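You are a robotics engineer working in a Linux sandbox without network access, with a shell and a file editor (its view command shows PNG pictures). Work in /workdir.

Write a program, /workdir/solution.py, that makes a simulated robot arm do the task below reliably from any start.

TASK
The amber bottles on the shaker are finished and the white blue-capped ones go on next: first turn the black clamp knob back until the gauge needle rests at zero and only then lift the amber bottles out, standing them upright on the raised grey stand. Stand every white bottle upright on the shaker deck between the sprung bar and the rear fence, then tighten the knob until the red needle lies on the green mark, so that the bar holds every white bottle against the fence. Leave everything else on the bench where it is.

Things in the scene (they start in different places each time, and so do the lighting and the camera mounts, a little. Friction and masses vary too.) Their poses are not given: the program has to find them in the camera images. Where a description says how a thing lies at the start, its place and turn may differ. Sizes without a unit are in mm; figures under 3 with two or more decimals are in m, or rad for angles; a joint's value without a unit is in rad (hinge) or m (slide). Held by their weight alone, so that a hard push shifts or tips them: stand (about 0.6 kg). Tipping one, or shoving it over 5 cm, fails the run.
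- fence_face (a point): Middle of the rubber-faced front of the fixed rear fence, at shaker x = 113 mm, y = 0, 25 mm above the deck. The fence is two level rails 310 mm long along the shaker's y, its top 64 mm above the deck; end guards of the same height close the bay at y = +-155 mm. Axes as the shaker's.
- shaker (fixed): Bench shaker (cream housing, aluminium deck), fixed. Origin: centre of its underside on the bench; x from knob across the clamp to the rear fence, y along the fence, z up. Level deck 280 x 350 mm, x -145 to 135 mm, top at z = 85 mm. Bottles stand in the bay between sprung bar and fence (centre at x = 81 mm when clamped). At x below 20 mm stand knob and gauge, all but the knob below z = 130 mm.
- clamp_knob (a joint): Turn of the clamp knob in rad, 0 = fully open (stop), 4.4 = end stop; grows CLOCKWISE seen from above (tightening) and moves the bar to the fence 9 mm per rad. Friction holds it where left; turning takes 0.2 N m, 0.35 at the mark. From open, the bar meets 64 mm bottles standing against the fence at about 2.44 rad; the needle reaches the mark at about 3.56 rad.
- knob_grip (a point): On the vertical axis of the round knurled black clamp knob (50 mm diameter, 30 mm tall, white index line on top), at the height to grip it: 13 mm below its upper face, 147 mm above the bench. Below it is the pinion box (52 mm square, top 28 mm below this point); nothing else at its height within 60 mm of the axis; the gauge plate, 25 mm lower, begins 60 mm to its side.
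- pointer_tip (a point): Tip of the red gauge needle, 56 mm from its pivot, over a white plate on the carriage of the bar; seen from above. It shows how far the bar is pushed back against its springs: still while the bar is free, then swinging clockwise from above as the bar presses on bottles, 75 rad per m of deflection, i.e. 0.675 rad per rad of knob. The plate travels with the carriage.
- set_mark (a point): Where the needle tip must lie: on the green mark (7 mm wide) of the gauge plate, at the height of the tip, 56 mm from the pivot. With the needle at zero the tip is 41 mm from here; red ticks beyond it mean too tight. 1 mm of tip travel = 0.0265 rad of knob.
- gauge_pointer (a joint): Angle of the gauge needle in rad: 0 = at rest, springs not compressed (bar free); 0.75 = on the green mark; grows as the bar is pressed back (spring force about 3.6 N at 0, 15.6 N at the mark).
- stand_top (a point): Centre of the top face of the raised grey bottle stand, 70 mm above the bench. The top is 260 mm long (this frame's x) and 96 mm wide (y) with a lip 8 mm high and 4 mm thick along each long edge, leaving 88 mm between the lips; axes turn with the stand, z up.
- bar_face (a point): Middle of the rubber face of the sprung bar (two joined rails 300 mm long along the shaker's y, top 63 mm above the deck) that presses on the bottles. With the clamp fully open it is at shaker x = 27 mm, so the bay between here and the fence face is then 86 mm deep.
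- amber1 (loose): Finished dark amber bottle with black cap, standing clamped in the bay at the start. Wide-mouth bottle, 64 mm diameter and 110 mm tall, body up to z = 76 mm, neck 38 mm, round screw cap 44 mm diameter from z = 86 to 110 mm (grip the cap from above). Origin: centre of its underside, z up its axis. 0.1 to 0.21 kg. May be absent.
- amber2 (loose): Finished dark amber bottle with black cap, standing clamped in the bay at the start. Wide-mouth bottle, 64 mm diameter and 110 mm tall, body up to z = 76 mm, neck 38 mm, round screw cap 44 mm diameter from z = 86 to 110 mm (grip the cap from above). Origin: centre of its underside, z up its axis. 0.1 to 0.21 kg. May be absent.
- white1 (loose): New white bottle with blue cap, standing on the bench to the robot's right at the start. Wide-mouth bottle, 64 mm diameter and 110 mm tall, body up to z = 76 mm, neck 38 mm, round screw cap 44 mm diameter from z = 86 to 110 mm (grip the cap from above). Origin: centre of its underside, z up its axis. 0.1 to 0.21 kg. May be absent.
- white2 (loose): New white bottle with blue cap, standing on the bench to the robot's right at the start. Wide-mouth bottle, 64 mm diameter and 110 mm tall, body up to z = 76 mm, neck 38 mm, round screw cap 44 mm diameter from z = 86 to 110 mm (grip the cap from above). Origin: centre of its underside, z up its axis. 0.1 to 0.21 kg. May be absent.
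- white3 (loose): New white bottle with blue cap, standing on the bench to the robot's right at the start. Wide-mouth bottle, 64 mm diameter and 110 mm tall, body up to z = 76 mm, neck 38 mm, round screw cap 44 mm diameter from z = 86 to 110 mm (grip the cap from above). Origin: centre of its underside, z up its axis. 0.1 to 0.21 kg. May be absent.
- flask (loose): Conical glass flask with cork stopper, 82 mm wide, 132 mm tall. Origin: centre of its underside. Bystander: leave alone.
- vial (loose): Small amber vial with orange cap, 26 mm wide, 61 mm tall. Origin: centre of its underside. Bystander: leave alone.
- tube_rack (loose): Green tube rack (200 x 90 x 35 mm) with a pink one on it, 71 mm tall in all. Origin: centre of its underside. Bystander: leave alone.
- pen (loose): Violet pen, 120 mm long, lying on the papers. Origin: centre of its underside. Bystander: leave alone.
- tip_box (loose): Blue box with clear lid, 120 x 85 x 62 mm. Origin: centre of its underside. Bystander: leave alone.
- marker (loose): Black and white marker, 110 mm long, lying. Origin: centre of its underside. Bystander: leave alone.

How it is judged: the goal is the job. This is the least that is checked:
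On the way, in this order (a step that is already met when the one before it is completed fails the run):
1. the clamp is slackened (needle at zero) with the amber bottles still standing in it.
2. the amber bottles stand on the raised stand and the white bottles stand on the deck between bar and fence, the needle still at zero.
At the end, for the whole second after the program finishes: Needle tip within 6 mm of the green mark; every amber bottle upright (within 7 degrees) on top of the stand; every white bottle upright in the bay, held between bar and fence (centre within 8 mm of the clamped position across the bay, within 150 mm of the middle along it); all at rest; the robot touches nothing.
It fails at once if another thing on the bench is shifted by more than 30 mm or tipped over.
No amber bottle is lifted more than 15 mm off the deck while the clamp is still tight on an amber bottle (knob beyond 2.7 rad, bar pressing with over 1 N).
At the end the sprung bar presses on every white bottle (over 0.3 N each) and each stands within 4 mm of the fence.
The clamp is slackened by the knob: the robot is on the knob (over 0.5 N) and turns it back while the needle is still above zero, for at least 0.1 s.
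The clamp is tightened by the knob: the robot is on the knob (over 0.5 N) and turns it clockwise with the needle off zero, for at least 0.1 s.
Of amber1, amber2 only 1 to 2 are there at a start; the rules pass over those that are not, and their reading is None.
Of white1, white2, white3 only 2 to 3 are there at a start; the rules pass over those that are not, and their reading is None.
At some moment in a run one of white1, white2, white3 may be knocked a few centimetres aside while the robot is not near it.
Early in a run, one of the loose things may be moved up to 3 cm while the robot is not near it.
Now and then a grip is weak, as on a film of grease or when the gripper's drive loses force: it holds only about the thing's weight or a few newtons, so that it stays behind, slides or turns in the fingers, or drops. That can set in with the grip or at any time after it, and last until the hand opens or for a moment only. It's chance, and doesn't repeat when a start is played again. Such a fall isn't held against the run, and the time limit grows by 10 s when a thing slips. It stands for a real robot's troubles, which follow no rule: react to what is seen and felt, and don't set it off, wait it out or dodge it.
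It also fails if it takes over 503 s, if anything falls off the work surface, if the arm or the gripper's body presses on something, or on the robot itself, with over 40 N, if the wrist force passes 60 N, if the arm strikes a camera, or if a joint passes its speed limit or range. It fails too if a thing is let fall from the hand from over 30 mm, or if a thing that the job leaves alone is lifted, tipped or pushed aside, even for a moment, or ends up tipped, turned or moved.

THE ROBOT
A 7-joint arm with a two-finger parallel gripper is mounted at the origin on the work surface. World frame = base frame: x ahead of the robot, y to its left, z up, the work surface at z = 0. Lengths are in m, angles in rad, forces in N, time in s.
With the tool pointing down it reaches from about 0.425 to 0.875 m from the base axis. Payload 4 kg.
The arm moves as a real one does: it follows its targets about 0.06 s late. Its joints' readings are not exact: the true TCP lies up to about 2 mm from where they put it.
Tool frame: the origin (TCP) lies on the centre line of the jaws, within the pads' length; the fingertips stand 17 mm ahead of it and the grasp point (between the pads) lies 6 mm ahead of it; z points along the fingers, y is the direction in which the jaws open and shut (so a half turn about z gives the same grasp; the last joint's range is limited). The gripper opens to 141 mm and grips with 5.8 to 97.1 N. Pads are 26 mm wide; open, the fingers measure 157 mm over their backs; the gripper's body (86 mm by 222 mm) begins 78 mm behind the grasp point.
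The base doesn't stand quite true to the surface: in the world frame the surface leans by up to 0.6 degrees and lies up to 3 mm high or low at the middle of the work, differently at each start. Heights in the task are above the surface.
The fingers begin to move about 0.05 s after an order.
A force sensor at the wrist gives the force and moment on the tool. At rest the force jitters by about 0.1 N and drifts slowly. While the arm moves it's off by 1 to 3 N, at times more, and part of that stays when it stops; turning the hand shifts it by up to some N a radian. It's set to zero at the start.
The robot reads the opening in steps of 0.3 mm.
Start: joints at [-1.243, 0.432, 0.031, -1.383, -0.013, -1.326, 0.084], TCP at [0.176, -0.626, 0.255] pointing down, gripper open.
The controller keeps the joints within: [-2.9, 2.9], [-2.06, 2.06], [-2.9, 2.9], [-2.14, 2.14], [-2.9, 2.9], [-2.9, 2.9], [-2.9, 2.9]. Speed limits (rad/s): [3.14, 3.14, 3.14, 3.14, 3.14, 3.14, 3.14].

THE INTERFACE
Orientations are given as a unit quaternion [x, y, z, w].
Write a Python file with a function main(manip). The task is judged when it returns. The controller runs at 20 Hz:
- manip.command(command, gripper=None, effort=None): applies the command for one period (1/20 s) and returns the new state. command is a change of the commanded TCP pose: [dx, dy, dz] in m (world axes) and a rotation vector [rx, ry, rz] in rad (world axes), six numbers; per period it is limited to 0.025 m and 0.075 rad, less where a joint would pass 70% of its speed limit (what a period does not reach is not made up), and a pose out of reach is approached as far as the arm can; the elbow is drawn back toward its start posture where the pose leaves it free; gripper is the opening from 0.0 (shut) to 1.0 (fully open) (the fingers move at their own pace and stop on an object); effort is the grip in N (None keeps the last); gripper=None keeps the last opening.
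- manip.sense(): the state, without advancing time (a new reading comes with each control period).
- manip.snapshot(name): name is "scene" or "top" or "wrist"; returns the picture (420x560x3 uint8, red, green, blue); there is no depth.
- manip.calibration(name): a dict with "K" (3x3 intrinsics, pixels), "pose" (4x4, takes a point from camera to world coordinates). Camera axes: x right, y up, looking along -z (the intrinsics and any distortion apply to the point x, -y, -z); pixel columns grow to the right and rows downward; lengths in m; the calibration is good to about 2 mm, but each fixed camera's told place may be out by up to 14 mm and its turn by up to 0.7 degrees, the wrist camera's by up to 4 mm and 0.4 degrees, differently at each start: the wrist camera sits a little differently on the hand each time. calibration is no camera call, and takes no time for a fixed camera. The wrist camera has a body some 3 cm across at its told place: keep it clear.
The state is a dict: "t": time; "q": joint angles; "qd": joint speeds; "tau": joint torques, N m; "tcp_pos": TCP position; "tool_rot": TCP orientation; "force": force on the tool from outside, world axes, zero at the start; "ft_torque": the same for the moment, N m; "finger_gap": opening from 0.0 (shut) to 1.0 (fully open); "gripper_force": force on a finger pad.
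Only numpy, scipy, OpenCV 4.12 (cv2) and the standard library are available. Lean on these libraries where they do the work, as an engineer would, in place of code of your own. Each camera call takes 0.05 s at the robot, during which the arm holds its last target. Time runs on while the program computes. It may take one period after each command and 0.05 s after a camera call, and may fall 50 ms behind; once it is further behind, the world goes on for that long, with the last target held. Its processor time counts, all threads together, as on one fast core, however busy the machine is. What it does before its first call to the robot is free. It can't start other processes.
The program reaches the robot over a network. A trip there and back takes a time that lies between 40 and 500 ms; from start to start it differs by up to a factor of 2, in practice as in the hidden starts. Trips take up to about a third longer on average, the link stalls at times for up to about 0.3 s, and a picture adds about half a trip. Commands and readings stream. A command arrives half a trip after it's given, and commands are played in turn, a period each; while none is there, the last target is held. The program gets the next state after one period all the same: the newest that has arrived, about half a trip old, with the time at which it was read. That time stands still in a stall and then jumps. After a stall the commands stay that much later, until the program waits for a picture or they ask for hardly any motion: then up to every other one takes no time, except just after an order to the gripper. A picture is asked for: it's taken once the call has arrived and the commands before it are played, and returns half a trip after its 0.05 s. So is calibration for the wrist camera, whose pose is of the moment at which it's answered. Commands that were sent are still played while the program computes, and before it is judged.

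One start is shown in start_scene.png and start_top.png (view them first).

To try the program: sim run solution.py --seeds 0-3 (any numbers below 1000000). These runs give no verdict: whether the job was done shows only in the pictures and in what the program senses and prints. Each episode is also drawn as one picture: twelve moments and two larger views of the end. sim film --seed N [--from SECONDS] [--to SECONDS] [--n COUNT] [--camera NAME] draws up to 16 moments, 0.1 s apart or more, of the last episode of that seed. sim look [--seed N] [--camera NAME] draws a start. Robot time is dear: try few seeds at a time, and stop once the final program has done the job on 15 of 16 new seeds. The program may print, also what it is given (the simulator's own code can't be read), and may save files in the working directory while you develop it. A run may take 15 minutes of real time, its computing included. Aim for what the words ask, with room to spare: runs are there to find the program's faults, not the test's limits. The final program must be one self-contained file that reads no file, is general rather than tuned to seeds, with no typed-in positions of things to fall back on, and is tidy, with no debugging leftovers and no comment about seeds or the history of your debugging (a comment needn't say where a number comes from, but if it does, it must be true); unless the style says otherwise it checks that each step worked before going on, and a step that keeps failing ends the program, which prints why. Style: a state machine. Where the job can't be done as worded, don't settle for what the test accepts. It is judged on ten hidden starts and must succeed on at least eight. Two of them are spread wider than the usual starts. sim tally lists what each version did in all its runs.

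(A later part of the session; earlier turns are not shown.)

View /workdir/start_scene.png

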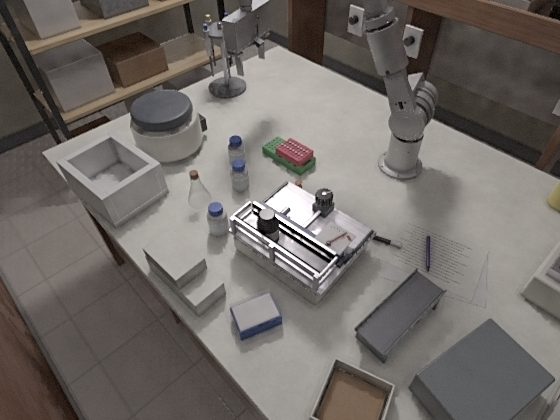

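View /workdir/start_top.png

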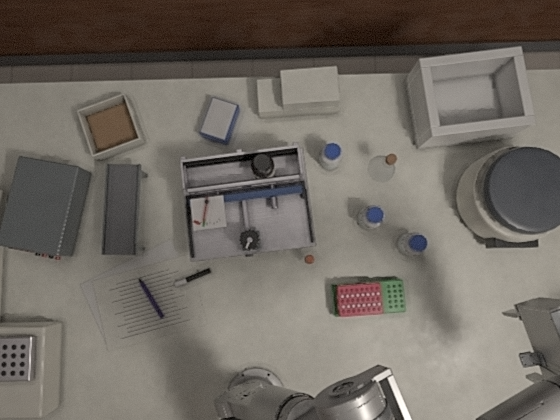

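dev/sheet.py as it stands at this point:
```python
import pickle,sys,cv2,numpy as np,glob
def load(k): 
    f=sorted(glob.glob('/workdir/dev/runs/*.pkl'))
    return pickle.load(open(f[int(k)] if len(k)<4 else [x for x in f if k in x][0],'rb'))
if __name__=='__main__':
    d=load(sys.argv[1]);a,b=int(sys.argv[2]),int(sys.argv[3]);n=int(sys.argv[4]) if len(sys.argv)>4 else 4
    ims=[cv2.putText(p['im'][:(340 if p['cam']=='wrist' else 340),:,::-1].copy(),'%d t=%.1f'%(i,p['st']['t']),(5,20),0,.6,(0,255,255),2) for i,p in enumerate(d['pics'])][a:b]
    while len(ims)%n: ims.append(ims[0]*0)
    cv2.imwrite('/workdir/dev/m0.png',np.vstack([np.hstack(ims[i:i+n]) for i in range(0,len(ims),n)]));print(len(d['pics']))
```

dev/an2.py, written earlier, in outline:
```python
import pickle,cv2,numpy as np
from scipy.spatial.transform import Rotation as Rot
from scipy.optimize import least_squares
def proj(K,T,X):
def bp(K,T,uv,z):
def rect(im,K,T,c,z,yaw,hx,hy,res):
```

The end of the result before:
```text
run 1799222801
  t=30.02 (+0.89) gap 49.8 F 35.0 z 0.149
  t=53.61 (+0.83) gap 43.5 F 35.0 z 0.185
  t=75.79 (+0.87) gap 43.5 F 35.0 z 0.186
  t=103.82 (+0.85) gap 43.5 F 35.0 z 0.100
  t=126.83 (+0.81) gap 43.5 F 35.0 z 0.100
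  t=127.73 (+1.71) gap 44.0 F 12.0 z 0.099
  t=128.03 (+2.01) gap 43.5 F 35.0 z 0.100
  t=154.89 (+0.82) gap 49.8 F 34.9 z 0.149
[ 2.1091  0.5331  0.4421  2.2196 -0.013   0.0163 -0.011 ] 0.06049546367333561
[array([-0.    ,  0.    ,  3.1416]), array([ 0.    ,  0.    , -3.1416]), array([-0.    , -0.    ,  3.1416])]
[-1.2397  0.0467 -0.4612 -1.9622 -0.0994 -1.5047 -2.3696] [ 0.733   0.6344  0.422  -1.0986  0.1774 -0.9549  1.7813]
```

```bash
cd /workdir/dev; cat > kin.py <<'E'
from sheet import *
from scipy.spatial.transform import Rotation as Rot
from scipy.optimize import least_squares
np.set_printoptions(precision=4,suppress=True,linewidth=170)
AX=np.array([(0,0,1),(0,1,0),(0,0,1),(0,-1,0),(0,0,1),(0,-1,0),(0,0,1)],float)
def fk(Q,x,all=False):
    Q=np.atleast_2d(Q);R=Rot.identity(len(Q));p=np.zeros((len(Q),3));o=x.reshape(8,3);ps=[]
    for i in range(7):
        p=p+R.apply(o[i]);ps.append(p);R=R*Rot.from_rotvec(Q[:,i:i+1]*AX[i])
    p=p+R.apply(o[7])
    return (p,R*Rot.from_rotvec([0,0,np.pi]))+((ps,) if all else ())
if __name__=='__main__':
    S=[l[3] for k in '0123' for l in load(k)['log'][::20]]
    for k in '0123':
      S=[l[3] for l in load(k)['log'][::20]]
      Q=np.array([s['q'] for s in S]);P=np.array([s['tcp_pos'] for s in S])
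      x0=np.zeros((8,3));x0[1,2]=.35;x0[3,2]=.4;x0[5,2]=.4;x0[7,2]=.3;x0=x0.ravel()
      w=np.where(x0>0,.001,.02)
      r=least_squares(lambda x:np.r_[(fk(Q,x)[0]-P).ravel(),w*(x-x0)],x0);print(r.x.reshape(8,3).T,np.abs(r.fun[:-24]).max())
    np.save('kin.npy',r.x)
E
python3 kin.py
python3 - <<'E'
from an2 import *
def tri(a,b):
    r=least_squares(lambda X:np.r_[proj(D['top']['c']['K'],D['top']['c']['pose'],X)-a,proj(D['scene']['c']['K'],D['scene']['c']['pose'],X)-b],[.5,-.5,.1]);return r.x*1000,r.fun
print(tri((520,191),(143,100)));print(tri((330,132),(185,210)))
c=D['top']['c']
for uv,z in (((478,191),.17),((451,200),.12),((451,200),.0)):print(bp(c['K'],c['pose'],uv,z)*1000)
E
```

```text
[[-0.      0.     -0.      0.      0.     -0.      0.     -0.    ]
 [ 0.      0.0363  0.0363 -0.0338 -0.0338 -0.0263 -0.0263 -0.    ]
 [-0.0003  0.2432  0.0003  0.5129  0.0001  0.4438  0.0001  0.3448]] 5.702075024371922e-06
[[-0.     -0.      0.     -0.      0.      0.     -0.      0.    ]
 [ 0.      0.0363  0.0363 -0.0339 -0.0339 -0.0263 -0.0263 -0.    ]
 [-0.0003  0.2432  0.0003  0.5129  0.0001  0.4438  0.0001  0.3448]] 7.103361320259793e-06
[[-0.      0.     -0.      0.      0.     -0.      0.     -0.    ]
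 [ 0.      0.0363  0.0363 -0.0338 -0.0338 -0.0263 -0.0263 -0.    ]
 [-0.0003  0.2433  0.0003  0.5129  0.0001  0.4438  0.0001  0.3448]] 6.989825042158504e-06
[[-0.      0.     -0.      0.      0.     -0.      0.      0.    ]
 [ 0.      0.0363  0.0363 -0.0338 -0.0338 -0.0263 -0.0263 -0.    ]
 [-0.0003  0.2432  0.0003  0.5129  0.0001  0.4438  0.0001  0.3448]] 7.100838859797065e-06
(array([ 547.83, -703.13,  157.35]), array([ 2.33, -2.79,  4.8 ,  1.54]))
(array([ 731.62, -225.11,  106.26]), array([ 2.51, -2.6 ,  3.71,  0.87]))
[ 540.94 -582.31  170.  ]
[ 526.09 -532.35  120.  ]
[ 542.78 -581.45    0.  ]
```

```bash
cd /workdir; cat > dev/droptest.py <<'E'

class DropJob(Job):
    n=0
    def carry(self):
        arm=self.arm; alt=self.shaker.origin[1]<0
        spots=[[.135,.195,-.16,0.,-.2],[.165,'stand',-.185,-.14,'bench']][int(not alt)]
        w=spots[self.n]; self.n+=1
        if w=='stand': xy=self.stand.world([0,-.055])
        elif w=='bench': xy=self.gate(-1)+[-.1,-.1]
        else: xy=self.shaker.world([SET_DOWN_X,w])
        def chk():
            if np.linalg.norm(arm.pos[:2]-xy)<.004 and not st: st.append(1); arm.order_gap(.06)
        st=[]
        d=xy-arm.pos[:2]
        if w not in('stand','bench') and w<.05:
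            arm.glide(at_height(self.gate(-1),arm.pos[2])); d=xy-arm.pos[:2]
        arm.glide(at_height(xy+.01*d/np.linalg.norm(d),arm.pos[2]),check=chk)
        arm.pause(1); arm.order_gap(FULL_GAP)
        arm.look_down_on(xy,.38,self.heading_at(xy)); arm.look_down_on(xy,.26,self.heading_at(xy)); print('dropped at',w)
        self.bottle.placed=True; self.bottle.xy=np.array([0.,self.n]); self.emptied=True
        return State.CHOOSE if self.n<5 else State.DONE
def main(manip): DropJob(manip).run()
E
(cat dev/full.py; echo 'dbg = lambda *a: None'; cat dev/droptest.py dev/rec.py) > dev/try_drop.py; sim run dev/try_drop.py --seeds 4,12
```

```text
seed 4: ran (158.15 s, 0.95 s of it while the program computed)
  peaks (forces smoothed over 0.04 s; joint_speed as a share of its limit): {'wrist_N': 14.78, 'joint_speed': 0.4}
  printed:
    dropped at 0.165
    dropped at stand
    dropped at -0.185
    114 s, LIFT: the grip is weak (slid 15 mm, 16 N)
    dropped at -0.14
    dropped at bench
    Done: amber bottles on the stand, white bottles clamped, needle on the mark.
    saved /workdir/dev/runs/1799223080_42074.pkl
seed 12: ran (169.61 s, 0.95 s of it while the program computed)
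  peaks (forces smoothed over 0.04 s; joint_speed as a share of its limit): {'wrist_N': 20.64, 'joint_speed': 0.41}
  printed:
    dropped at 0.135
    78 s, LIFT: the grip is weak (slid -8 mm, 11 N)
    dropped at 0.195
    dropped at -0.16
    dropped at 0.0
    dropped at -0.2
    Done: amber bottles on the stand, white bottles clamped, needle on the mark.
    saved /workdir/dev/runs/1799223094_42074.pkl
seed 4 drawn, picture: /workdir/pics/film_8_4.png
seed 12 drawn, picture: /workdir/pics/film_8_12.png
2 run
```

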